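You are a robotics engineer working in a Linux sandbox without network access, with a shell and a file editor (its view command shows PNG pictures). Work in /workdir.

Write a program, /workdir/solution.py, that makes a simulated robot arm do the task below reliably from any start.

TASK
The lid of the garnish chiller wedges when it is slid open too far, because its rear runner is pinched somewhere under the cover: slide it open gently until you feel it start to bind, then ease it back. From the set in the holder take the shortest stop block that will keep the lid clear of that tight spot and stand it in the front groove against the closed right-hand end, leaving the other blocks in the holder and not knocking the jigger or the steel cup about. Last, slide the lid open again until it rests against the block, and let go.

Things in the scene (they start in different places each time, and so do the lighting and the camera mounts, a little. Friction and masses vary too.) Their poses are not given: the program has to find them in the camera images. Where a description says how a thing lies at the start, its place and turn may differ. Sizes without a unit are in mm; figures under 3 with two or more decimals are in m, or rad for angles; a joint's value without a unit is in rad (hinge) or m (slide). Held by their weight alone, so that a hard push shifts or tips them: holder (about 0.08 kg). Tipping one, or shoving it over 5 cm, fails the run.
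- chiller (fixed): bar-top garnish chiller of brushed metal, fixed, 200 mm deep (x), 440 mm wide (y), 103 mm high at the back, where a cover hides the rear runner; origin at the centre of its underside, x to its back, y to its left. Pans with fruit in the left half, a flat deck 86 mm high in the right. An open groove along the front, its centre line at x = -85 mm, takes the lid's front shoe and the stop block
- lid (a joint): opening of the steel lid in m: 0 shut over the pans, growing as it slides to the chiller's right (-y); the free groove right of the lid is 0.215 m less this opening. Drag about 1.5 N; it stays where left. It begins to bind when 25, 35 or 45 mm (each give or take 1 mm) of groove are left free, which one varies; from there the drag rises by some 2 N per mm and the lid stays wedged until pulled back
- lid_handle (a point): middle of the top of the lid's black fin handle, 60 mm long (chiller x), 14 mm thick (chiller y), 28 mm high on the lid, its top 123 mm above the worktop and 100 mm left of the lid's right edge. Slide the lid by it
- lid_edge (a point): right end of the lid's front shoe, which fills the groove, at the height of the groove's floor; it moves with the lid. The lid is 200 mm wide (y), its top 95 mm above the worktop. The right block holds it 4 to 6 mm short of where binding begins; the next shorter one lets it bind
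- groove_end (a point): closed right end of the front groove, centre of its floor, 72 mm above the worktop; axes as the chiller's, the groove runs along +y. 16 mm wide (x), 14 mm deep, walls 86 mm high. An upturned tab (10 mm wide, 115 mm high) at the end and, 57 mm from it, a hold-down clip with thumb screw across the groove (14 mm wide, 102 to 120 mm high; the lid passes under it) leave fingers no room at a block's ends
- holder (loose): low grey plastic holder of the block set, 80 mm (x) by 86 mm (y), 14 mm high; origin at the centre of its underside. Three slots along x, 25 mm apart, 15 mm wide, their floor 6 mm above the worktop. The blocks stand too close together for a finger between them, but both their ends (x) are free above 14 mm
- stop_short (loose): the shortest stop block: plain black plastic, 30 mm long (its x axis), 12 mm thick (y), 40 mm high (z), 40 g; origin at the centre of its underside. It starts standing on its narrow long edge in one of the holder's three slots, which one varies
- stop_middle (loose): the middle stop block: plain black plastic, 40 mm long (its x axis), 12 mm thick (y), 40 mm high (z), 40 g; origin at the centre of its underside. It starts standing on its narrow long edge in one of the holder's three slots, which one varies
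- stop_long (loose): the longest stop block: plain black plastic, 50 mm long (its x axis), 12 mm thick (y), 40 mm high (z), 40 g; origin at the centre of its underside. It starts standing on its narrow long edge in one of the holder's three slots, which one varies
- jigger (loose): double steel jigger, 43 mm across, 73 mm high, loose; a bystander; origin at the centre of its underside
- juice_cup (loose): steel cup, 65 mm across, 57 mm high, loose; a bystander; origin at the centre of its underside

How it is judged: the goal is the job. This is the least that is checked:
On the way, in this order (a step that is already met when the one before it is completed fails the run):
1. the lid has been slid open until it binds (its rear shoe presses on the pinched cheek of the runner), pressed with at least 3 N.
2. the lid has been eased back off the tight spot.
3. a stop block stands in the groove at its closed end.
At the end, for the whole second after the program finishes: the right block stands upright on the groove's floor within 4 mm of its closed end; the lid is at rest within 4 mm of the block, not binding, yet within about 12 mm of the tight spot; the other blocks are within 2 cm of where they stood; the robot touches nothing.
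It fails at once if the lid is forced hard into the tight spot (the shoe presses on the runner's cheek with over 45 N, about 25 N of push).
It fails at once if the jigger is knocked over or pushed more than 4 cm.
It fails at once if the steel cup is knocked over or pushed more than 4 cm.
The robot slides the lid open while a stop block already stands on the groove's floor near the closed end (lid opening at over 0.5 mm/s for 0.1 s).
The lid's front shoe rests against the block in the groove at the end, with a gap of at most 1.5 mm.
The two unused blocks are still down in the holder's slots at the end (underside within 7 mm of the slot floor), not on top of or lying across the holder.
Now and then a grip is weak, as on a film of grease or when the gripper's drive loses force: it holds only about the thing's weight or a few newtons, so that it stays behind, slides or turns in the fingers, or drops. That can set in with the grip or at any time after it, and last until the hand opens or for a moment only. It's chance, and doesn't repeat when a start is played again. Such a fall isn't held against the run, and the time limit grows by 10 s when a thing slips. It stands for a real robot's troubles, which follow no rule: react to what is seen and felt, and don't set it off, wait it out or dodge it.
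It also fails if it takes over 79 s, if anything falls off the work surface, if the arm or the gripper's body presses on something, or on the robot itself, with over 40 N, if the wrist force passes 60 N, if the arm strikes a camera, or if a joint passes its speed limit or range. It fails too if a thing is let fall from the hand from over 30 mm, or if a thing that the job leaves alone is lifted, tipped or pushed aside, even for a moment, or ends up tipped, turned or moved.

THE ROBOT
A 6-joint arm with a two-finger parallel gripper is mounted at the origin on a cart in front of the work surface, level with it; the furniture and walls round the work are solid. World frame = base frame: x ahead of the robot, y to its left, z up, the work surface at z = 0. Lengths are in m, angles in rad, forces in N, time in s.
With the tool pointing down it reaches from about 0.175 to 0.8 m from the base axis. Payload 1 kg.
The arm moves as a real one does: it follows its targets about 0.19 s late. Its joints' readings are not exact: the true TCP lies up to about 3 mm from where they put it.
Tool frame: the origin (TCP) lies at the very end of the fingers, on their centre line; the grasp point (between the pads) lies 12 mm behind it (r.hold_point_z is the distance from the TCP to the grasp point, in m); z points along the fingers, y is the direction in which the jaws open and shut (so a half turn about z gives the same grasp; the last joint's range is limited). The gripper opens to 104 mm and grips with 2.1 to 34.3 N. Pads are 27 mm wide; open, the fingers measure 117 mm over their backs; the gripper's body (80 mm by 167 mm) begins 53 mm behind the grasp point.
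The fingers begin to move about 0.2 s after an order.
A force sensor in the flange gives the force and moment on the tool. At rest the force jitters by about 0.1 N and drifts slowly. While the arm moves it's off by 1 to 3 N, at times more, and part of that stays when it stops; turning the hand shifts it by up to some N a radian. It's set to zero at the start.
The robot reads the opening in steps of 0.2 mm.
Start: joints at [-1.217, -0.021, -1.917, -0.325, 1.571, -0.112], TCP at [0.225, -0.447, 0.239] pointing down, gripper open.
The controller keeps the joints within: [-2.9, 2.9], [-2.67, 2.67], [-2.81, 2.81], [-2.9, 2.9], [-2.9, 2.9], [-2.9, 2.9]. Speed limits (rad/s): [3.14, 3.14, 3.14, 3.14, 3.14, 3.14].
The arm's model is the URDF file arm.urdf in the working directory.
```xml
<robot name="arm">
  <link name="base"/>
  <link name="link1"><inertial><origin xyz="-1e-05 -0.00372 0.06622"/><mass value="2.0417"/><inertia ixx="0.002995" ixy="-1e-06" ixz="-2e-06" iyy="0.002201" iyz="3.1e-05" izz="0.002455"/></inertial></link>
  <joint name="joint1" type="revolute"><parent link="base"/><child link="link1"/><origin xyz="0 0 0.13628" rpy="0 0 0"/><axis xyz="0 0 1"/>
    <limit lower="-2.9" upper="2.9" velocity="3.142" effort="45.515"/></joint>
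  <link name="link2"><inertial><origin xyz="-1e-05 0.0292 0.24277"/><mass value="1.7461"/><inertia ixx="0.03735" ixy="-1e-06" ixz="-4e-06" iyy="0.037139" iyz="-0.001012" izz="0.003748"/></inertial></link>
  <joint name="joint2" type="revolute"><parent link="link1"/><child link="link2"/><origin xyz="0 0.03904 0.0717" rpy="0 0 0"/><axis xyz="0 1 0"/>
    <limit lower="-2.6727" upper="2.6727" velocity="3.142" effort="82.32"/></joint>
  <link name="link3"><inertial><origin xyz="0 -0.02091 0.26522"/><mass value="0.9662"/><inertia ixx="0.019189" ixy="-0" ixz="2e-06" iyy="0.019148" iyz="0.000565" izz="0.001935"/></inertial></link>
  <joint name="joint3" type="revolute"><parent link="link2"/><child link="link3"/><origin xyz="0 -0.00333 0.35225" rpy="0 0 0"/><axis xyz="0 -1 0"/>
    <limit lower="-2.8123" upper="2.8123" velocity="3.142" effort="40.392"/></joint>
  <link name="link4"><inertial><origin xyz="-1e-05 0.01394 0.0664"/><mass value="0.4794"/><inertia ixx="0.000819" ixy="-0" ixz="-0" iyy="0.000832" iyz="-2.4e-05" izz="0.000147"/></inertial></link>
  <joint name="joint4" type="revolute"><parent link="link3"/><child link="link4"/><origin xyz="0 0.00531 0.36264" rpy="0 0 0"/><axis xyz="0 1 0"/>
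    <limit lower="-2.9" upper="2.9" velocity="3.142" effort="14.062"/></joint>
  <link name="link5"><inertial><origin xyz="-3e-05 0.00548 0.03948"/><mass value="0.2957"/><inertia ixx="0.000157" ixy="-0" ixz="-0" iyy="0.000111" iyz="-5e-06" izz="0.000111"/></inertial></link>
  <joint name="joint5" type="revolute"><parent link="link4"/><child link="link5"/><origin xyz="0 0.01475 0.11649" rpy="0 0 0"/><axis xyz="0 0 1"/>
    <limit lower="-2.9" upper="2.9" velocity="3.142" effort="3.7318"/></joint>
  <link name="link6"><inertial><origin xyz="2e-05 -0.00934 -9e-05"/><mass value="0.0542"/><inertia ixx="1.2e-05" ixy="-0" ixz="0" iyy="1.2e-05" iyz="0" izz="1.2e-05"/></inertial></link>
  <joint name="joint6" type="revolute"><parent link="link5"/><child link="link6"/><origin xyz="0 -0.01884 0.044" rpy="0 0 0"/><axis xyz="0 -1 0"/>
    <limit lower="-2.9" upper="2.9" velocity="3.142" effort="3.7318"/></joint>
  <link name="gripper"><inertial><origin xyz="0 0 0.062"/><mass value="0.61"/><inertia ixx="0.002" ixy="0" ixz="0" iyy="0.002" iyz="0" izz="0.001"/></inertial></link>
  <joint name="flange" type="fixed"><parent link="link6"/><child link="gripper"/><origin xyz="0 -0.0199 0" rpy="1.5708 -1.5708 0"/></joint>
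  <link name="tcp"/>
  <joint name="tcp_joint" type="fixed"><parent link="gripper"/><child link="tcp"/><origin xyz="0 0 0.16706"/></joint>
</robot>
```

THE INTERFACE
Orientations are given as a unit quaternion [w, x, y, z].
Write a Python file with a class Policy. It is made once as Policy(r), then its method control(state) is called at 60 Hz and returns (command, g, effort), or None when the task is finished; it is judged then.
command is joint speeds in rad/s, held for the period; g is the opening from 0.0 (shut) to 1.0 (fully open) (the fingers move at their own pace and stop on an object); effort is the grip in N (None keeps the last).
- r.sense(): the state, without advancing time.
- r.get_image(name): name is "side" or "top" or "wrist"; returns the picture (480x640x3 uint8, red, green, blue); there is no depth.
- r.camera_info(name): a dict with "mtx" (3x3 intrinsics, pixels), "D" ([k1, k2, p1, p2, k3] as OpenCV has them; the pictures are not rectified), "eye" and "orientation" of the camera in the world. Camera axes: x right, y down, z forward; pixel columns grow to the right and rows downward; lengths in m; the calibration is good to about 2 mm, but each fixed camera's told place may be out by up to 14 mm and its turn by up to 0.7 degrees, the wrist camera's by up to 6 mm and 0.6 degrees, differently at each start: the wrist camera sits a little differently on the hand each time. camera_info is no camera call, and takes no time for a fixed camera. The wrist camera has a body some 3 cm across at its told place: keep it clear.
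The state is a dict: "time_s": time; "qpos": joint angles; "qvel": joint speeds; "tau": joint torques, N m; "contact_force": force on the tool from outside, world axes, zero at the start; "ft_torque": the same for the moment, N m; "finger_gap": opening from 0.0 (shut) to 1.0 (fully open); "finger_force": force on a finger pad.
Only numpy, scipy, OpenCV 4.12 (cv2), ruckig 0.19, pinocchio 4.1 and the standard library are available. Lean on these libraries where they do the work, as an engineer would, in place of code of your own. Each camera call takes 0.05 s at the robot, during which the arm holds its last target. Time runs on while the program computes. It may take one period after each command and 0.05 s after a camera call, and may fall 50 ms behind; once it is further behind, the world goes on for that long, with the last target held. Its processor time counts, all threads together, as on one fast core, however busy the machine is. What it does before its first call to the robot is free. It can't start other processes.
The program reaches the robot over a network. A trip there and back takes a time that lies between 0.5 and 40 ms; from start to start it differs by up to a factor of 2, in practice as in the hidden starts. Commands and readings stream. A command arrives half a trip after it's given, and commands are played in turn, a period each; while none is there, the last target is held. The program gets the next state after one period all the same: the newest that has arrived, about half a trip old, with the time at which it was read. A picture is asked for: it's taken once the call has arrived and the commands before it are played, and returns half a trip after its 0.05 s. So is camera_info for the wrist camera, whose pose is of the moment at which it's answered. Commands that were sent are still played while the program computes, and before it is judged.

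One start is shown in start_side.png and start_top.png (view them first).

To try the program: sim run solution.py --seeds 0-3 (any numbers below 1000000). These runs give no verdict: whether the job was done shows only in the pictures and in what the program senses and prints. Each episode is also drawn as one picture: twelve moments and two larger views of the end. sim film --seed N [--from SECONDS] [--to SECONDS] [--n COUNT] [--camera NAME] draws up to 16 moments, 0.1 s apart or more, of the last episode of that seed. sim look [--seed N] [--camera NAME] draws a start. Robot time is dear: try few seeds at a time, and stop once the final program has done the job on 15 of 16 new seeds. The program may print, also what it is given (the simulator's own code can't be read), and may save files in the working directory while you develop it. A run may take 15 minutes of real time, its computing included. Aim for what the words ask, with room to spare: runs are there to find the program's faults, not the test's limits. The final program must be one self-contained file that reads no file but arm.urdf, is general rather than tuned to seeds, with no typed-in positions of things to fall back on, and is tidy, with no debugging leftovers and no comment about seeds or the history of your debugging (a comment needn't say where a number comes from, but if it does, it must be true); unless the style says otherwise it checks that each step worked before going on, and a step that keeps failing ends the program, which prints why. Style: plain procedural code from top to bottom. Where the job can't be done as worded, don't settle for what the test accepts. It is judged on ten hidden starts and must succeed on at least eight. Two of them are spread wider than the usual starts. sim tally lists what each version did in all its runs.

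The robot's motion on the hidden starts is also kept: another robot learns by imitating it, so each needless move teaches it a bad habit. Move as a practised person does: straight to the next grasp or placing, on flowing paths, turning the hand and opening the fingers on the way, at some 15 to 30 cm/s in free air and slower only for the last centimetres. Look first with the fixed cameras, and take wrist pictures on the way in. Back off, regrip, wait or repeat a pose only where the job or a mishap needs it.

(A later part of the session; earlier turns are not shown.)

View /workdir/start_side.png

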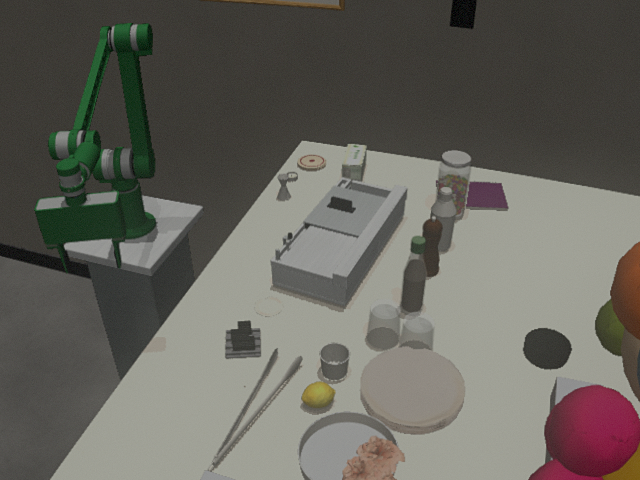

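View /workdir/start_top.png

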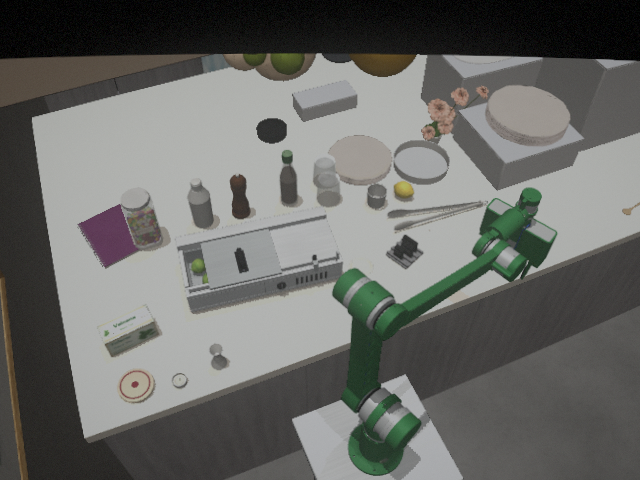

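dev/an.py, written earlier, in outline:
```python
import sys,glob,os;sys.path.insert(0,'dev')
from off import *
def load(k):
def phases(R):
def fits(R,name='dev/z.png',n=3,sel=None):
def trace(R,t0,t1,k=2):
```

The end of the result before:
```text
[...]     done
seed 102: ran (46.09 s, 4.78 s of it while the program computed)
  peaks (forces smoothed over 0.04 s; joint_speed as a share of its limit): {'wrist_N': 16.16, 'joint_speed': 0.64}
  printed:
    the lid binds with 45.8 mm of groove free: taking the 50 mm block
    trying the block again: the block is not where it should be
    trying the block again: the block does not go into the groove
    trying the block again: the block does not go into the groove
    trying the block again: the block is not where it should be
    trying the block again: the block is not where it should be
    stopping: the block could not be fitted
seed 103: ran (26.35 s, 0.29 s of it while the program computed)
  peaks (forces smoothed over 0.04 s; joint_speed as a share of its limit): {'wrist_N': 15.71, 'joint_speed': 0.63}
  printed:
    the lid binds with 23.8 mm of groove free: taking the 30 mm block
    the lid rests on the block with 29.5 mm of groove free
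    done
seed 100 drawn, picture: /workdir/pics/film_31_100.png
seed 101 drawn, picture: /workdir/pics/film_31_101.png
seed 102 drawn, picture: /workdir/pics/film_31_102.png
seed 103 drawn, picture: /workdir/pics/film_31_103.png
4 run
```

```bash
cd /workdir && sim film --seed 102 --from 9 --to 25 --n 16 --camera wrist; sim tally | tail -3
```

View /workdir/pics/film_31_102.png

```text
picture: /workdir/pics/part_0_102.png
version 6, dev/rec.py: 4 runs, on seeds 31,38,55,58; peak wrist force 17 N, highest fall 0 mm, largest shift of a thing to be left alone 0 mm
version 7, dev/drop.py: 2 runs, on seeds 13-14; peak wrist force 16 N, highest fall 34 mm, largest shift of a thing to be left alone 1 mm
version 8, solution.py as it stands: 4 runs, on seeds 100-103; peak wrist force 17 N, highest fall 0 mm, largest shift of a thing to be left alone 1 mm
```

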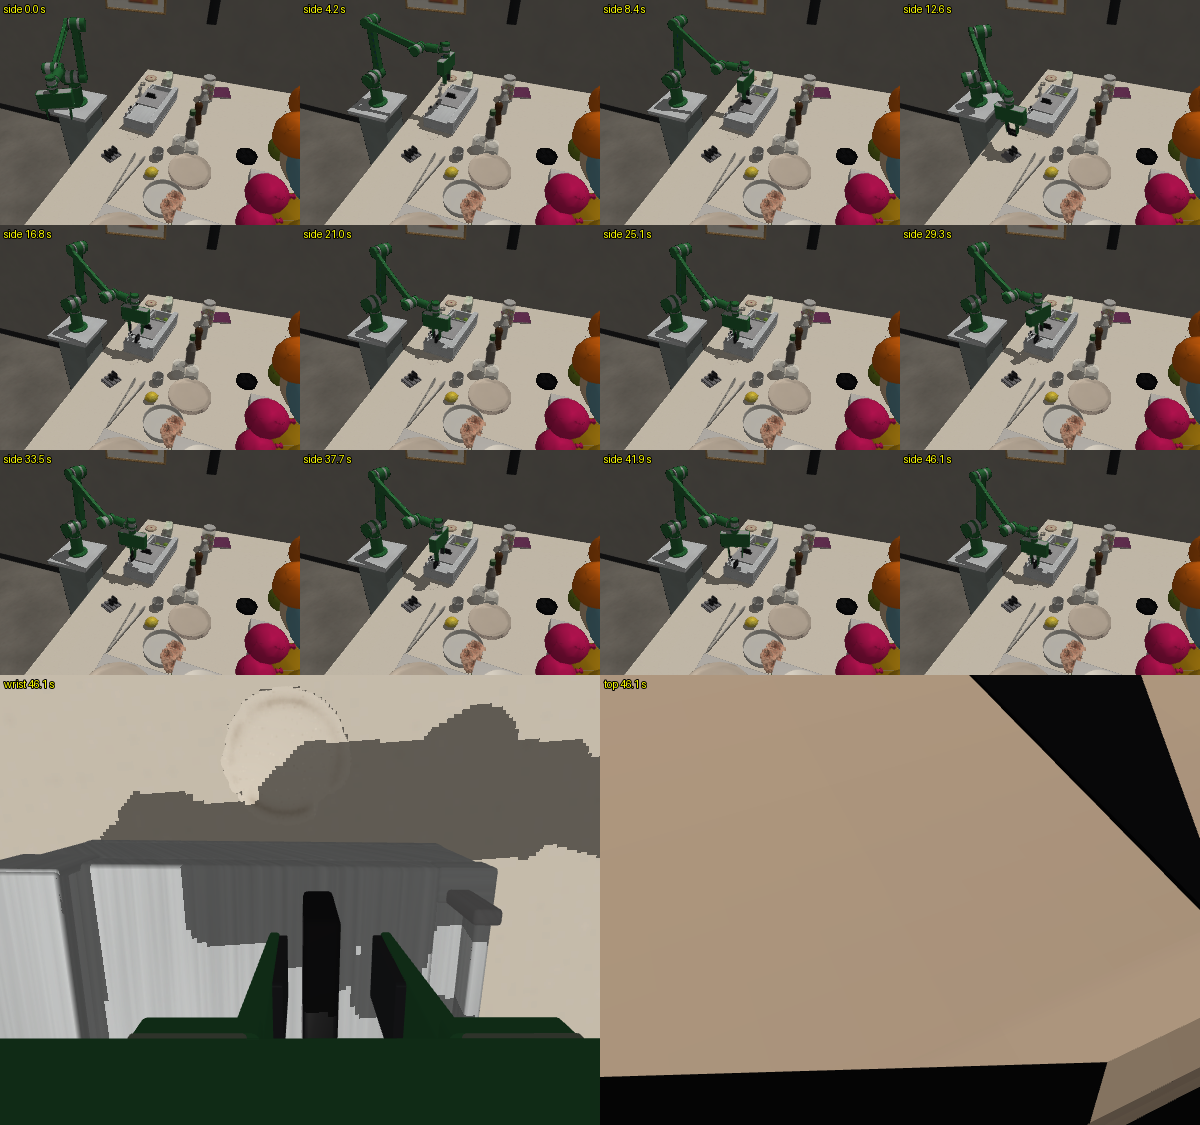

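```bash
cd /workdir && export OMP_NUM_THREADS=1 OPENBLAS_NUM_THREADS=1; sim run dev/rec.py --seeds 102 2>&1 | tail -20; python3 - <<'E'
import sys;sys.path.insert(0,'dev')
import an
R=an.load('-1');an.phases(R)
sel=[i for i,f in enumerate(R['fits']) if sum(g['pic']==f['pic'] for g in R['fits'])<4][:15]
an.fits(R,'dev/z.png',4,sel)
E
```

View /workdir/dev/z.png

```text
seed 102: ran (46.29 s, 4.92 s of it while the program computed)
  peaks (forces smoothed over 0.04 s; joint_speed as a share of its limit): {'wrist_N': 15.96, 'joint_speed': 0.64}
  printed:
    the lid binds with 45.8 mm of groove free: taking the 50 mm block
    trying the block again: the block is not where it should be
    trying the block again: the block does not go into the groove
    trying the block again: the block does not go into the groove
    trying the block again: the block is not where it should be
    trying the block again: the block is not where it should be
    stopping: the block could not be fitted
    min supports [('brate', 0.54), ('chill', 0.57), ('chill', 0.86), ('chill', 0.77), ('chill', 0.76), ('holde', 1.0), ('holde', 1.0), ('block', 0.09), ('holde', 0.0), ('block', 0.98), ('block', 1.0), ('block', 0.95), ('block', 0.98), ('block', 0.0)]
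    rec r_1018147
seed 102 drawn, picture: /workdir/pics/film_32_102.png
1 run
  0.00 sight_chiller/swoop [ 224.1 -444.5  235.1] [0. 0. 0.] gap 104.0
  2.47 sight_chiller/overlook_chiller/move [484.2 -28.6 229. ] [ 0.2 -0.1 -0.1] gap 44.0
  3.59 work_lid/take_handle/swoop [516.3 -13.9 288.3] [ 0.  -0.3  0. ] gap 44.0
  4.97 work_lid/take_handle/grip [511.1 112.8 112.1] [ 0.9 -0.6  0.9] gap 44.0
  5.39 work_lid/feel_for_bind/slide_open/push [511.9 109.8 104.6] [-4.1  0.3  4.5] gap 14.1
  7.14 work_lid/feel_for_bind/move [504.    6.2 104.3] [-7.   6.7  9.1] gap 14.1
  7.74 work_lid/feel_for_bind/let_go_of_handle/release [505.8  28.2 104.1] [-2.2 -1.5  3.1] gap 14.1
  7.97 work_lid/feel_for_bind/let_go_of_handle/rise [506.5  38.7 103.8] [ 0.5 -1.2  0.6] gap 16.0
  8.24 sight_holder/swoop [505.2  42.  105.6] [ 0.3 -0.1 -1.1] gap 43.8
 10.09 sight_holder [ 468.2 -314.6  160.8] [-0.1  1.1 -0.4] gap 70.1
 10.18 fit_stop_block/pick/swoop [ 465.3 -336.2  160.8] [0.8 0.6 0.3] gap 70.1
 11.33 fit_stop_block/pick/grip [ 456.  -411.7   27.4] [0.1 0.8 0.6] gap 70.1
 11.70 fit_stop_block/set_down/rise [ 456.1 -411.3   24.4] [-0.2  0.6  1.1] gap 50.1
 12.05 fit_stop_block/set_down/swoop [ 454.9 -409.3   33.2] [-0.5  0.8 -1.3] gap 50.1
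 13.55 fit_stop_block/set_down/push [ 495.2 -137.8  158.1] [-1.2 -1.2 -0.4] gap 50.1
 14.63 fit_stop_block/set_down/release [ 501.1 -109.2  104.2] [-0.7  0.1  2.5] gap 50.1
 14.87 fit_stop_block/take_by_faces/move [ 501.5 -109.3  103.7] [ 0.2 -0.8  0.9] gap 52.0
 16.08 fit_stop_block/find_block/rise [ 499.9 -109.8  102.6] [0.1 0.1 0.8] gap 74.1
 16.48 fit_stop_block/find_block/move [ 499.2 -109.5  112.5] [0.1 0.2 0.1] gap 74.1
 18.93 fit_stop_block/take_by_faces/swoop [ 530.5 -106.6  161.7] [ 0.  -0.5  0.1] gap 74.1
 20.75 fit_stop_block/take_by_faces/move [ 504.  -109.   140.9] [0.3 1.  0.3] gap 32.0
 21.14 fit_stop_block/take_by_faces/grip [ 504.4 -108.5  106. ] [0.7 1.2 1.1] gap 32.0
 21.51 fit_stop_block/put_in_groove/rise [ 505.8 -104.1  103.5] [-0.3  0.4  1. ] gap 12.0
 21.64 fit_stop_block/put_in_groove/move [ 505.9 -104.1  103.5] [-0.3 -0.1  0.5] gap 12.0
 22.59 fit_stop_block/put_in_groove/push [ 448.8 -104.8  118.2] [15.4 -0.9 -4.4] gap 15.0
 22.91 fit_stop_block/halt [ 449.4 -104.4  116.9] [10.9  2.7  3.3] gap 14.7
 23.32 fit_stop_block/set_down/rise [ 451.2 -105.1  111.5] [10.7 -2.1 -1.7] gap 13.7
 23.67 fit_stop_block/set_down/swoop [ 451.4 -104.1  124.1] [ 8.2 -0.5 -4.1] gap 13.1
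 24.10 fit_stop_block/set_down/push [ 470.6 -108.7  157.2] [-0.8 -0.1 -0.1] gap 12.0
 25.20 fit_stop_block/set_down/release [ 500.9 -110.1  104. ] [-0.8  1.   2.4] gap 12.0
 25.43 fit_stop_block/find_block/release [ 501.3 -110.   103.4] [-0.5  0.3  0.3] gap 14.1
 25.45 fit_stop_block/find_block/rise [ 501.  -109.8  103.1] [-0.2  1.  -0.4] gap 16.6
 25.78 fit_stop_block/find_block/move [ 498.7 -110.   111.7] [ 0.8 -0.2 -1.1] gap 69.7
 28.30 fit_stop_block/take_by_faces/swoop [ 526.3 -112.3  161.7] [-0.8 -0.8 -0.3] gap 70.1
 30.20 fit_stop_block/take_by_faces/move [ 499.8 -114.8  138.6] [ 0.1 -0.1 -0.2] gap 32.0
 30.57 fit_stop_block/take_by_faces/grip [ 499.6 -114.6  106.4] [-0.2  0.5  0.7] gap 32.0
 30.93 fit_stop_block/put_in_groove/rise [ 501.6 -110.1  104. ] [-0.2 -0.  -0.3] gap 12.0
 31.07 fit_stop_block/put_in_groove/move [ 501.6 -110.3  104. ] [ 0.1  0.5 -0.2] gap 12.0
 32.02 fit_stop_block/put_in_groove/push [ 447.9 -106.4  118.8] [15.8 -1.9 -4.6] gap 16.0
 32.35 fit_stop_block/halt [ 448.7 -105.8  117. ] [11.2  2.7  3.1] gap 15.4
 32.76 fit_stop_block/set_down/rise [ 451.  -106.7  111.9] [11.  -1.9 -2.1] gap 13.9
 33.11 fit_stop_block/set_down/swoop [ 451.  -105.6  124.2] [ 8.5 -0.5 -3.9] gap 13.5
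 33.54 fit_stop_block/set_down/push [ 469.9 -110.3  157.7] [0.7 1.3 0.2] gap 12.0
 34.64 fit_stop_block/set_down/release [ 499.9 -111.4  104.5] [-0.9  0.4  2.5] gap 12.0
 34.88 fit_stop_block/find_block/release [ 500.5 -110.7  104. ] [ 0.8 -0.   0.3] gap 14.1
 34.89 fit_stop_block/find_block/rise [ 500.2 -110.4  103.6] [0.2 1.  0.4] gap 16.6
 35.23 fit_stop_block/find_block/move [ 497.9 -110.8  112.2] [-0.3  0.7 -1.4] gap 69.7
 37.62 fit_stop_block/take_by_faces/swoop [ 525.3 -113.8  161.7] [-0.3 -1.3  0.5] gap 70.1
 39.42 fit_stop_block/halt [ 498.8 -116.4  139.2] [ 0.4 -0.4  1.8] gap 32.0
 39.58 fit_stop_block/find_block/release [ 497.5 -116.4  118.1] [ 0.   1.5 -0.2] gap 32.0
 39.81 fit_stop_block/find_block/rise [ 496.6 -116.9  108. ] [0.3 0.8 0.8] gap 34.1
 40.11 fit_stop_block/find_block/move [ 494.5 -117.4  114.1] [-0.3 -0.1 -0.5] gap 69.7
 42.74 fit_stop_block/take_by_faces/swoop [ 524.6 -116.   161.6] [-0.8 -1.3 -0.8] gap 70.1
 44.75 fit_stop_block/halt [ 498.9 -116.6  140.5] [-0.6  0.1  0.7] gap 32.0
slow ticks [(0.0, 543), (2.5, 63), (3.6, 51), (4.7, 29), (10.1, 36), (10.2, 30), (10.2, 16), (10.9, 38), (16.1, 21), (16.9, 1298), (18.9, 1008), (20.8, 29), (22.9, 19), (26.2, 1320), (28.3, 1113), (30.2, 28), (32.4, 21), (35.7, 1267), (37.6, 984), (39.4, 26), (40.5, 1457), (42.7, 1182), (44.8, 25)]
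0 calibrate_wrist_camera t 0.01 x [ 1.91 -2.92  4.79  3.85  2.96 -2.75] sup [0.54] 8
1 fit_chiller t 0.07 x [-2.77  5.06 -1.4  -1.29  0.73] sup [0.57 1.   0.92 1.  ] 16
2 fit_chiller t 2.47 x [-1.37  0.98  0.52  6.01 -1.41] sup [0.86 0.   1.   0.96] 11
3 fit_chiller t 3.59 x [-0.84  0.55  0.26  7.71 -1.53] sup [0.77 1.   0.96 0.96] 16
4 fit_chiller t 4.70 x [-0.12 -0.72  1.15 -1.9  -0.01] sup [0.76 0.   0.94 0.92] 16
5 fit_holder t 10.09 x [ 0.4   2.32 -0.    6.59 -0.89 -0.3  -0.49 -0.25  0.3  -0.09] sup [0.77 1.   1.   1.  ] 16
6 fit_holder t 10.87 x [ 0.54 -0.27 -0.   -3.5  -0.49 -0.   -0.26 -0.01 -0.03  0.09] sup [0.78 1.   1.   1.  ] 12
7 fit_block t 16.08 x [ 0.65 -0.04 -0.02 20.04  0.06  0.03] sup [0.09] 4
8 fit_holder t 16.92 x [0. 0. 0. 0. 0. 0. 0. 0. 0. 0.] sup [0. 0. 0. 0.] 4
9 fit_block t 16.92 x [ -0.02  -1.22   0.4  -63.28   0.47   2.13] sup [0.98] 8
10 fit_block t 16.92 x [ -0.02  -1.88   2.19 -63.03   2.75  42.71] sup [1.] 8
11 fit_block t 16.92 x [-0.1  -3.86  0.09 95.1  -4.44 -0.04] sup [0.95] 8
12 fit_block t 16.92 x [   0.04   -1.77    2.08   92.91   15.9  -122.95] sup [0.98] 4
13 fit_block t 16.92 x [0. 0. 0. 0. 0. 0.] sup [0.] 4
14 fit_block t 16.92 x [0. 0. 0. 0. 0. 0.] sup [0.] 0
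15 fit_block t 16.92 x [ -0.75  -1.48  -0.07  96.51 -11.42  -1.34] sup [1.] 4
16 fit_block t 16.92 x [ -0.79  -0.96  -1.51  95.73 -23.33 -11.9 ] sup [1.] 4
17 fit_block t 16.92 x [0. 0. 0. 0. 0. 0.] sup [0.] 4
18 fit_block t 16.92 x [0. 0. 0. 0. 0. 0.] sup [0.] 0
19 fit_block t 18.93 x [ -1.33  -1.15  -0.71 -69.57   2.93   0.32] sup [1.] 8
20 fit_block t 18.93 x [ -1.37  -1.15  -0.8  -69.46   5.47   0.56] sup [1.] 8
21 fit_block t 18.93 x [  0.19  -1.3   -0.73 -69.33   2.9    0.31] sup [1.] 8
22 fit_block t 18.93 x [  0.13  -1.3   -0.87 -69.23   5.24   0.28] sup [1.] 4
23 fit_block t 18.93 x [  0.67  -0.19   1.39 -82.92  10.4    2.31] sup [0.66] 8
24 fit_block t 18.93 x [ -0.05  -0.02  -0.43 -87.63  39.9   44.62] sup [0.69] 8
25 fit_block t 18.93 x [ -0.72  -0.14   1.5  -82.99  10.48   2.27] sup [0.66] 8
26 fit_block t 18.93 x [ -0.89  -0.09   1.01 -88.69  34.13  45.63] sup [0.7] 4
27 fit_block t 18.93 x [  0.04  -0.31   0.31 -17.3    0.03  -0.76] sup [0.59] 8
28 fit_block t 18.93 x [  0.39  -0.26   0.49  10.26  57.76 -99.23] sup [0.67] 4
29 fit_block t 20.75 x [ 4.69  4.12  0.32  2.9  -9.02 -1.11] sup [1.] 8
30 fit_chiller t 20.75 x [-0.23 -0.87  0.18  0.51 -0.44] sup [0.24 0.   0.75 0.  ] 8
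31 support t 22.91 x [-0.05 -0.   -0.01] sup [0.] 0
32 support t 22.91 x [0. 0. 0.] sup [0.] 4
33 fit_holder t 26.23 x [0. 0. 0. 0. 0. 0. 0. 0. 0. 0.] sup [0. 0. 0. 0.] 0
34 fit_block t 26.23 x [  1.76   0.48  -0.16 -64.78  -7.17  -0.07] sup [1.] 4
35 fit_block t 26.23 x [  1.91   0.25  -1.02 -62.47 -30.56 -58.37] sup [1.] 4
36 fit_block t 26.23 x [  1.55  -0.44   0.   104.54   3.2    1.4 ] sup [0.95] 8
37 fit_block t 26.23 x [   1.72    1.07    4.2   104.4    27.16 -104.39] sup [0.95] 8
38 fit_block t 26.23 x [ 0.11 -0.47 -0.08  3.96  0.17 -0.02] sup [0.35] 8
39 fit_block t 26.23 x [-0.03 -0.45 -0.19  4.32 23.87  1.56] sup [0.35] 4
40 fit_block t 26.23 x [ 0.64  0.55  0.07 41.35 -1.39 -0.68] sup [0.34] 8
41 fit_block t 26.23 x [  0.2    0.07   2.65  31.02 -73.21 -24.77] sup [0.41] 8
42 fit_block t 26.23 x [0. 0. 0. 0. 0. 0.] sup [0.] 0
43 fit_block t 26.23 x [0. 0. 0. 0. 0. 0.] sup [0.] 0
44 fit_block t 28.30 x [ -1.2   -1.16  -0.7  -62.49   2.36   0.51] sup [0.98] 12
45 fit_block t 28.30 x [ -1.27  -1.16  -0.85 -62.38   4.28   0.4 ] sup [0.98] 4
46 fit_block t 28.30 x [  0.86  -1.34  -0.75 -62.31   2.26   0.44] sup [0.98] 8
47 fit_block t 28.30 x [  0.77  -1.34  -0.94 -62.11   4.02   0.56] sup [1.] 8
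48 fit_block t 28.30 x [  0.62  -0.28   1.2  -76.54   9.99   2.48] sup [0.66] 4
49 fit_block t 28.30 x [ -0.09  -0.09  -0.79 -78.65  43.12  43.5 ] sup [0.7] 8
50 fit_block t 28.30 x [ -0.24  -0.25   1.25 -76.37  10.1    2.47] sup [0.66] 8
51 fit_block t 28.30 x [  0.05  -0.28   1.64 -80.55  33.48  45.03] sup [0.7] 4
52 fit_block t 28.30 x [ -0.61   0.15  -0.1  -51.4   -0.23  -1.1 ] sup [0.45] 8
53 fit_block t 28.30 x [ -0.65   0.03   0.12 -41.37 -36.53 -37.8 ] sup [0.45] 4
54 fit_block t 30.20 x [ 4.62  4.04  0.91 -2.16 -8.49 -2.11] sup [1.] 8
55 fit_chiller t 30.20 x [-0.57 -1.4   0.4  -1.69  0.  ] sup [0.26 0.   0.   0.  ] 8
56 support t 32.35 x [-0.01 -0.   -0.  ] sup [0.03] 4
57 support t 32.35 x [0. 0. 0.] sup [0.] 0
58 fit_holder t 35.66 x [0. 0. 0. 0. 0. 0. 0. 0. 0. 0.] sup [0. 0. 0. 0.] 4
59 fit_block t 35.66 x [  1.62   0.02  -0.2  -65.16  -7.16  -0.04] sup [1.] 8
60 fit_block t 35.66 x [  1.57   0.72  -2.42 -68.61 -21.97 -22.78] sup [0.98] 8
61 fit_block t 35.66 x [  1.41  -3.84  -0.07 102.62   3.11   0.8 ] sup [0.95] 4
62 fit_block t 35.66 x [   1.57   -1.92    2.86  102.17   28.43 -117.69] sup [0.94] 8
63 fit_block t 35.66 x [ 0.61  0.36  0.02 26.44 -1.22 -0.59] sup [0.28] 4
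64 fit_block t 35.66 x [  0.1    0.24   2.02  27.37 -74.75 -94.44] sup [0.39] 8
65 fit_block t 35.66 x [0. 0. 0. 0. 0. 0.] sup [0.] 0
66 fit_block t 35.66 x [0. 0. 0. 0. 0. 0.] sup [0.] 0
67 fit_block t 35.66 x [0. 0. 0. 0. 0. 0.] sup [0.] 4
68 fit_block t 35.66 x [0. 0. 0. 0. 0. 0.] sup [0.] 0
69 fit_block t 37.62 x [ -1.18  -1.13  -0.6  -69.09   1.16   0.42] sup [1.] 8
70 fit_block t 37.62 x [ -1.29  -1.14  -0.68 -67.17   7.09  -0.35] sup [1.] 8
71 fit_block t 37.62 x [ -2.    -1.31  -0.57 -69.17   1.13   0.44] sup [1.] 8
72 fit_block t 37.62 x [ -2.12  -1.32  -0.66 -67.32   7.23  -0.19] sup [1.] 4
73 fit_block t 37.62 x [  0.62  -0.24   1.26 -78.4   10.78   2.18] sup [0.66] 8
74 fit_block t 37.62 x [ -0.18  -0.05  -0.77 -84.36  40.27  42.33] sup [0.72] 8
75 fit_block t 37.62 x [ -0.16  -0.21   1.31 -78.2   10.86   2.17] sup [0.66] 8
76 fit_block t 37.62 x [ -0.56  -0.12   0.25 -84.96  36.14  42.55] sup [0.7] 8
77 fit_block t 37.62 x [ -0.03  -1.53   0.66 -65.39   0.15  -0.55] sup [0.42] 4
78 fit_block t 37.62 x [  1.36  -2.11   3.66 -49.44  50.98 -37.31] sup [0.5] 8
79 fit_block t 39.42 x [   1.39    4.37    0.22 -136.79   -0.08   -0.34] sup [0.42] 12
80 fit_holder t 40.52 x [0. 0. 0. 0. 0. 0. 0. 0. 0. 0.] sup [0. 0. 0. 0.] 0
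81 fit_block t 40.52 x [  0.03  -0.96   0.45 -58.25   1.1    2.21] sup [1.] 8
82 fit_block t 40.52 x [  0.01  -1.67   2.51 -55.99   7.43  46.66] sup [0.98] 4
83 fit_block t 40.52 x [ -0.1   -3.78   0.74 -67.23   3.05   1.9 ] sup [0.95] 8
84 fit_block t 40.52 x [ -0.05  -2.24   4.21 -63.45  10.11 -99.79] sup [0.97] 4
85 fit_block t 40.52 x [  1.8    0.46   0.52 -57.81   1.08   2.17] sup [1.] 8
86 fit_block t 40.52 x [  1.78  -0.25   2.64 -55.62   7.67  47.98] sup [0.98] 8
87 fit_block t 40.52 x [  1.65   0.1    0.15 100.04  -1.99   0.79] sup [0.95] 8
88 fit_block t 40.52 x [  1.67  -0.35   0.78 102.63  -4.92  19.73] sup [0.95] 8
89 fit_block t 40.52 x [0. 0. 0. 0. 0. 0.] sup [0.] 4
90 fit_block t 40.52 x [0. 0. 0. 0. 0. 0.] sup [0.] 0
91 fit_block t 42.74 x [  1.15  -0.55  -0.79 -66.29   1.32   0.38] sup [1.] 8
92 fit_block t 42.74 x [  0.94  -0.56  -0.64 -64.99  19.46  -1.92] sup [1.] 8
93 fit_block t 42.74 x [ -1.59  -1.2   -0.71 -66.55   1.22   0.51] sup [1.] 12
94 fit_block t 42.74 x [ -1.71  -1.19  -1.13 -65.68  -2.42   0.95] sup [1.] 8
95 fit_block t 42.74 x [  0.42  -0.21   1.39 -74.35  10.87   2.12] sup [0.62] 8
96 fit_block t 42.74 x [ -0.06  -0.1    0.2  -78.38  35.24  46.76] sup [0.72] 12
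97 fit_block t 42.74 x [  0.23   0.65   1.38 -74.25  10.88   2.15] sup [0.62] 8
98 fit_block t 42.74 x [  0.42   0.59   1.79 -79.92  29.07  49.13] sup [0.73] 12
99 fit_block t 42.74 x [  0.22  -1.26   0.67 -67.91   0.24  -0.94] sup [0.5] 8
100 fit_block t 42.74 x [  1.5   -1.66   3.49 -36.66  65.52 -67.31] sup [0.55] 12
101 fit_block t 44.75 x [   1.31    3.75    0.37 -144.33    1.34   -0.55] sup [0.53] 9
```

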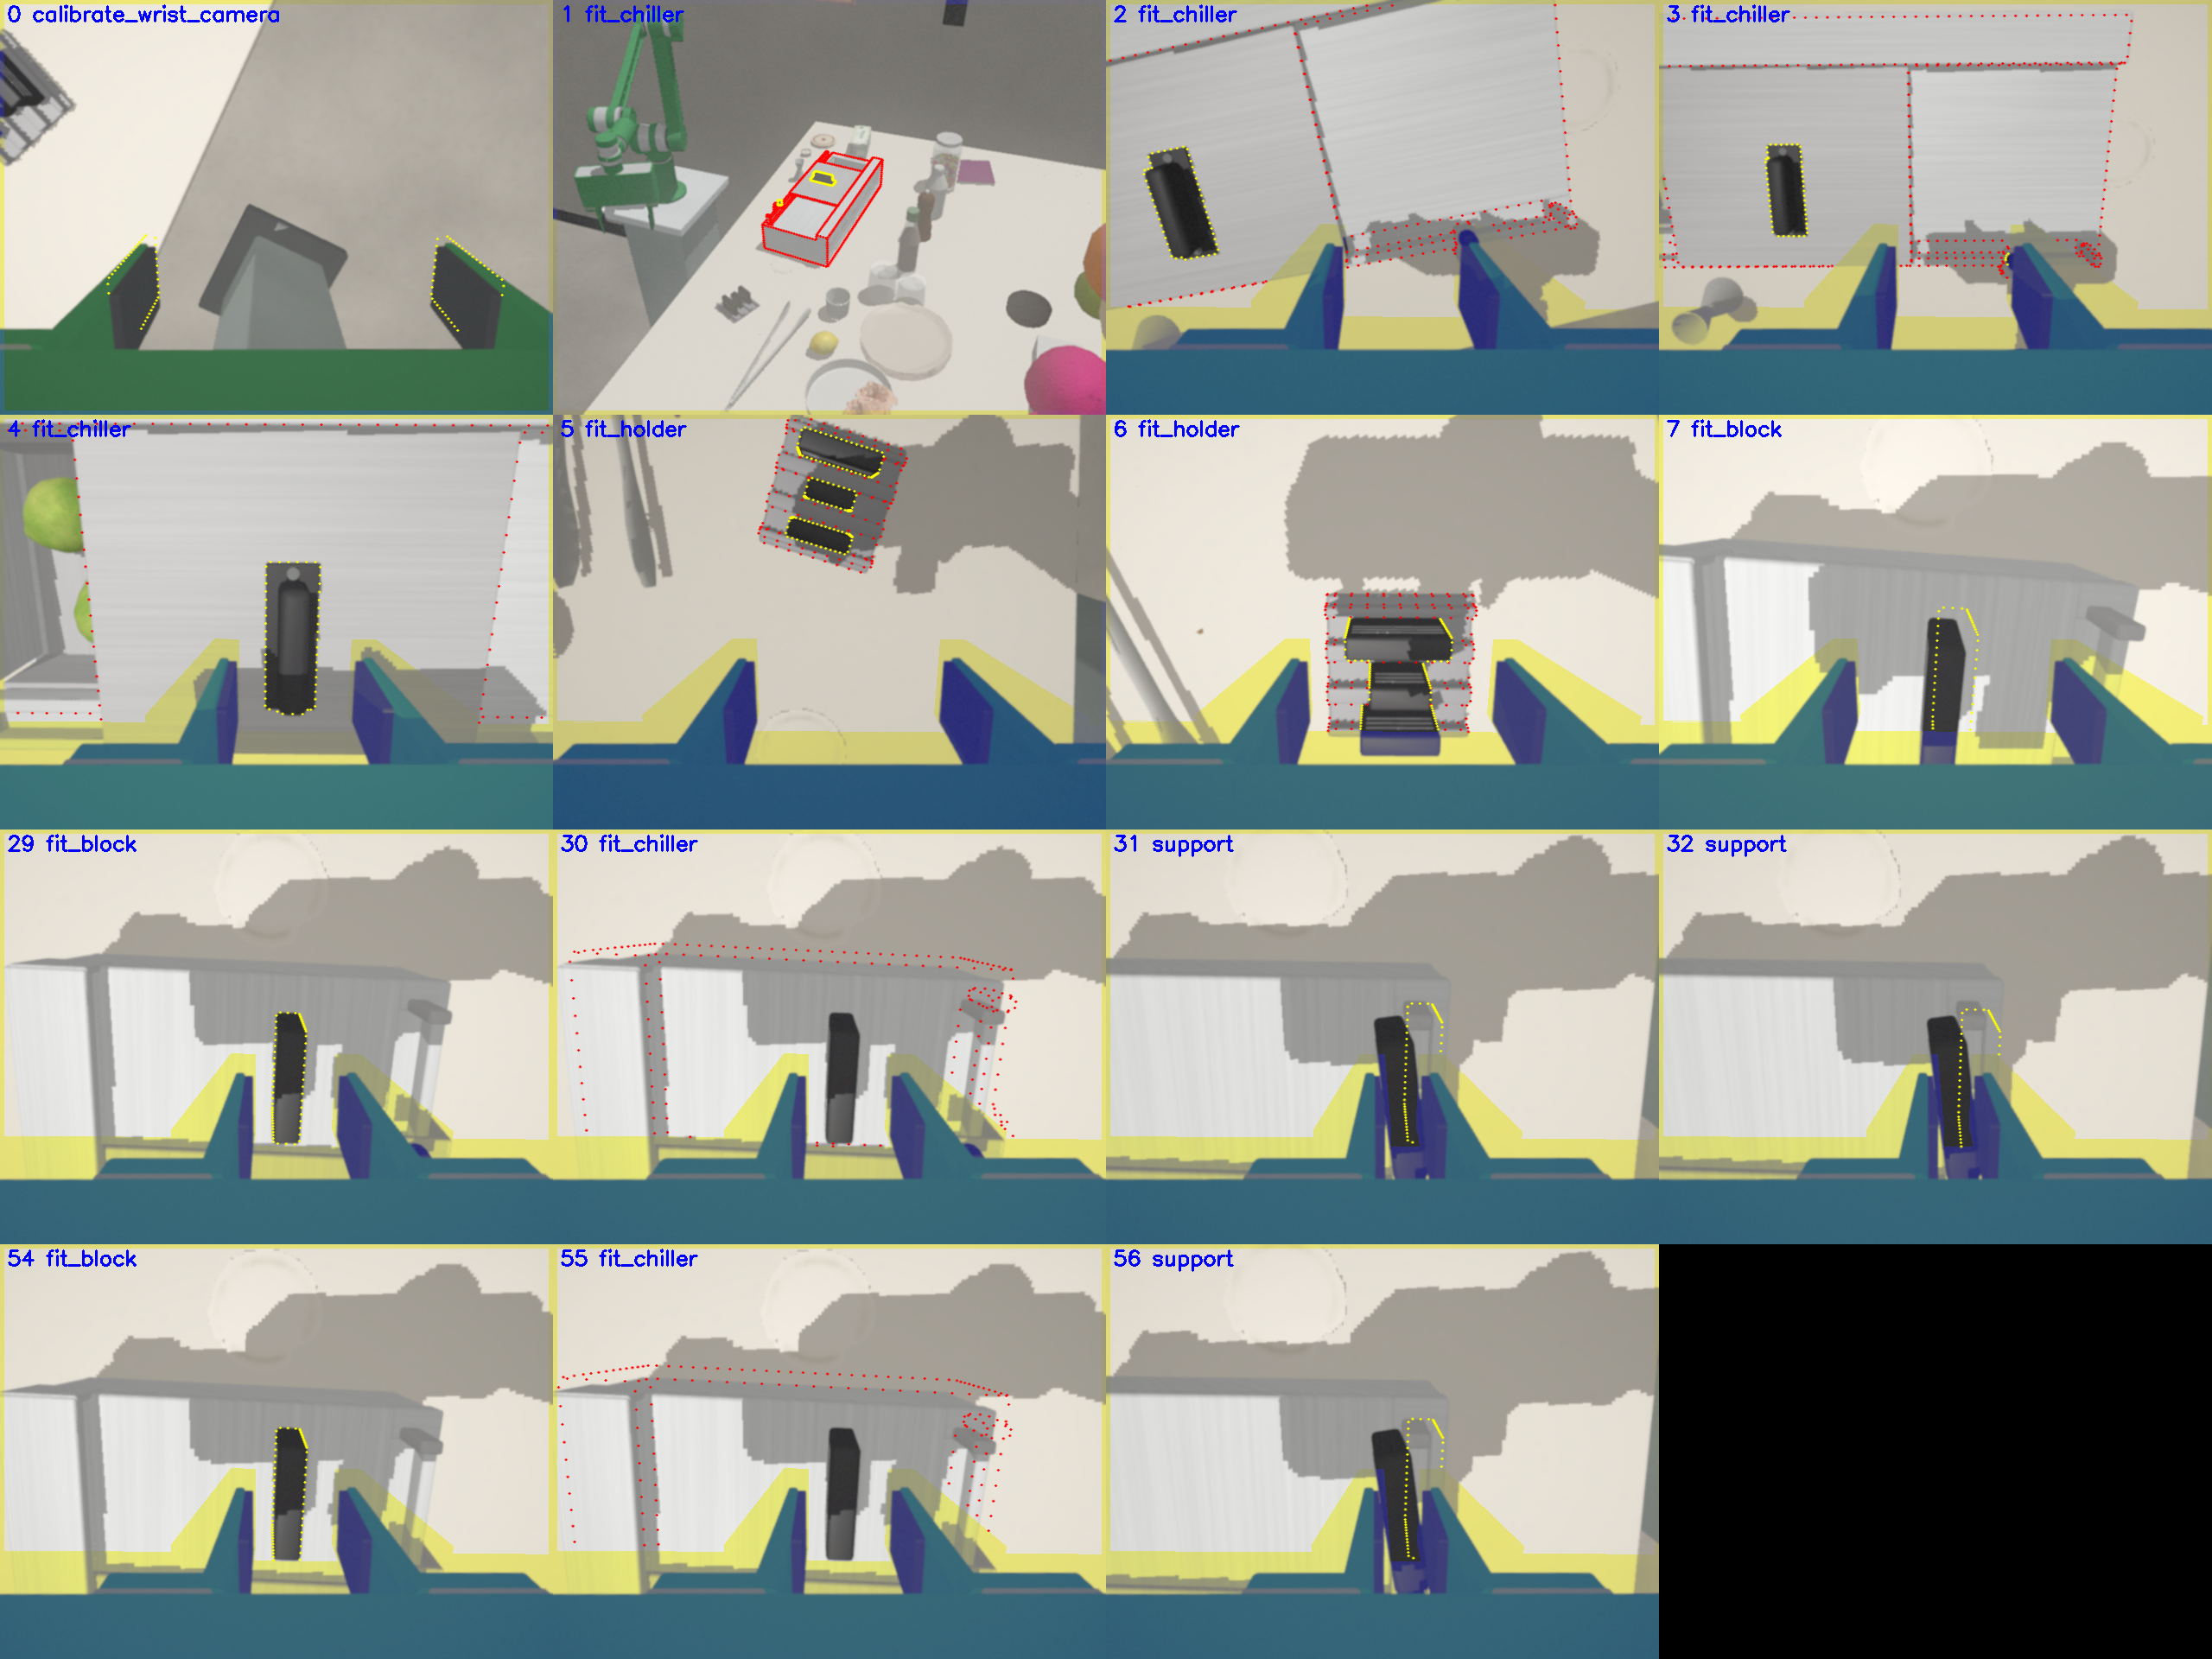

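```bash
cd /workdir && export OMP_NUM_THREADS=1 OPENBLAS_NUM_THREADS=1; cat dev/sv.py | head -30; ls dev/looks | head -3; python3 - <<'E'
import sys;sys.path.insert(0,'dev')
from an import *
np.set_printoptions(precision=2,suppress=True)
for f in sorted(glob.glob('dev/d/r_*.pkl'),key=os.path.getmtime):
    R=pickle.load(open(f,'rb'));cam,im,a,b=R['pics'][0];told=R['fits'][0]['T'];m=R['bot']['mount'];d=np.linalg.solve(told,m)
    print(f[6:],told[:3,3]*1000,np.degrees(S.pin.rpy.matrixToRpy(told[:3,:3])),'err',(m-told)[:3,3]*1000,np.degrees(S.pin.log3(d[:3,:3])),R['fits'][0]['sup'],R['wrist']['mtx'][0],np.array(R['wrist']['D'])[:2])
E
sim look --seed 102 --camera wrist
```

```text
import sys;sys.path.insert(0,'dev')
from off import *
side=pickle.load(open('dev/d/p1_0.pkl','rb'))['side'][1];ims=[]
for s in range(60):
    im=cv2.imread(f'dev/looks/side_{s}.png')[:,:,::-1].copy()
    b=S.Record(robot=Fake(im,side));t=time.process_time()
    try:S.survey(b)
    except S.Mishap as e:print(s,e);continue
    print(s,round(time.process_time()-t,2),(b.chiller[:2,3]*1000).round(),round(np.degrees(S.heading(b.chiller))),round(b.free*1000),(b.holder[:2,3]*1000).round(),round(np.degrees(S.heading(b.holder))),'room',round(S.off_chiller(b,b.holder[:3,3])*1000),'cup',round(np.linalg.norm(b.cup-b.holder[:2,3])*1000))
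    a=draw(im,S.make_lens(side),S.camera_frame(side),S.chiller_scene(b.chiller,b.free)+[(S.HOLDER,b.holder),(S.CUP,S.frame(*b.cup))]+[(S.BLOCKS[.04],S.slot_frame(b.holder,y)) for y in S.SLOTS],k=1.1)[160:440,170:500].copy();cv2.putText(a,str(s),(5,20),0,.7,(255,0,0),2);ims.append(a)
sheet(ims[:30],'dev/z.png',6);sheet(ims[30:],'dev/z2.png',6)
side_0.png
side_1.png
side_10.png
r_981803.pkl [  70.14  -12.81 -147.13] [-15.05  -0.04  89.99] err [ 1.64 -1.75  1.6 ] [0.09 0.33 0.33] [0.99] [501.66   0.   307.15] [-0.08  0.  ]
r_999608.pkl [  70.14  -12.81 -147.12] [-15.05  -0.04  89.99] err [0.62 4.88 0.78] [0.09 0.05 0.2 ] [0.91] [501.66   0.   307.15] [-0.08  0.  ]
r_988256.pkl [  70.14  -12.8  -147.11] [-15.05  -0.04  89.99] err [-2.83  0.41 -4.67] [0.06 0.15 0.29] [0.81] [501.66   0.   307.15] [-0.08  0.  ]
r_981238.pkl [  70.14  -12.82 -147.13] [-15.05  -0.04  89.99] err [-2.01  0.1   2.44] [0.11 0.22 0.11] [1.] [501.66   0.   307.15] [-0.08  0.  ]
r_1006901.pkl [  70.14  -12.82 -147.14] [-15.05  -0.04  89.99] err [ 2.85  0.03 -0.84] [ 0.04 -0.09 -0.24] [0.92] [501.66   0.   307.15] [-0.08  0.  ]
r_1006163.pkl [  70.13  -12.82 -147.13] [-15.05  -0.04  89.99] err [-5.74 -0.72 -2.38] [ 0.04  0.01 -0.15] [0.93] [501.66   0.   307.15] [-0.08  0.  ]
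r_981644.pkl [  70.14  -12.81 -147.14] [-15.05  -0.04  89.99] err [-1.7   2.52  1.37] [ 0.16 -0.01  0.2 ] [0.97] [501.66   0.   307.15] [-0.08  0.  ]
r_981368.pkl [  70.14  -12.81 -147.13] [-15.05  -0.04  89.99] err [-1.64 -1.22  4.16] [0.18 0.12 0.23] [0.93] [501.66   0.   307.15] [-0.08  0.  ]
r_999091.pkl [  70.14  -12.81 -147.13] [-15.05  -0.04  89.99] err [-1.42 -1.61  1.56] [-0.   -0.01  0.01] [0.77] [501.66   0.   307.15] [-0.08  0.  ]
r_1008079.pkl [  70.13  -12.82 -147.15] [-15.05  -0.04  89.99] err [-0.28  3.12  1.26] [ 0.13 -0.15 -0.24] [0.95] [501.66   0.   307.15] [-0.08  0.  ]
r_968932.pkl [  70.13  -12.81 -147.13] [-15.05  -0.04  89.99] err [-4.81 -3.35  0.69] [ 0.09 -0.16 -0.36] [0.85] [501.66   0.   307.15] [-0.08  0.  ]
r_978148.pkl [  70.14  -12.82 -147.18] [-15.04  -0.04  89.99] err [ 1.28 -0.44  1.63] [ 0.08  0.04 -0.14] [0.82] [501.66   0.   307.15] [-0.08  0.  ]
r_1010228.pkl [  70.14  -12.81 -147.13] [-15.05  -0.04  89.99] err [-5.21  2.23  3.73] [ 0.15 -0.01  0.1 ] [0.93] [501.66   0.   307.15] [-0.08  0.  ]
r_1004660.pkl [  70.15  -12.8  -147.18] [-15.04  -0.04  89.99] err [-4.7   2.84  0.31] [0.06 0.04 0.21] [0.84] [501.66   0.   307.15] [-0.08  0.  ]
r_995759.pkl [  70.14  -12.81 -147.12] [-15.05  -0.04  89.99] err [ 2.    4.28 -2.96] [0.01 0.18 0.27] [0.95] [501.66   0.   307.15] [-0.08  0.  ]
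r_989907.pkl [  70.14  -12.81 -147.14] [-15.05  -0.04  89.99] err [ 3.03 -0.65 -1.88] [ 0.06 -0.16 -0.16] [0.95] [501.66   0.   307.15] [-0.08  0.  ]
r_1001913.pkl [  70.13  -12.82 -147.12] [-15.05  -0.04  89.99] err [-3.51  0.85  3.68] [0.1  0.17 0.01] [0.93] [501.66   0.   307.15] [-0.08  0.  ]
r_1013548.pkl [  70.14  -12.82 -147.12] [-15.05  -0.04  89.99] err [ 1.19 -0.88  0.94] [0.01 0.14 0.08] [0.91] [501.66   0.   307.15] [-0.08  0.  ]
r_1008878.pkl [  70.15  -12.81 -147.17] [-15.04  -0.04  89.99] err [-1.16 -1.97  2.78] [-0.06 -0.14 -0.1 ] [0.97] [501.66   0.   307.15] [-0.08  0.  ]
r_1018147.pkl [  70.14  -12.81 -147.13] [-15.05  -0.04  89.99] err [-8.59  2.14 -5.36] [ 0.16 -0.17 -0.22] [0.54] [501.66   0.   307.15] [-0.08  0.  ]
picture: /workdir/pics/look_75.png
```

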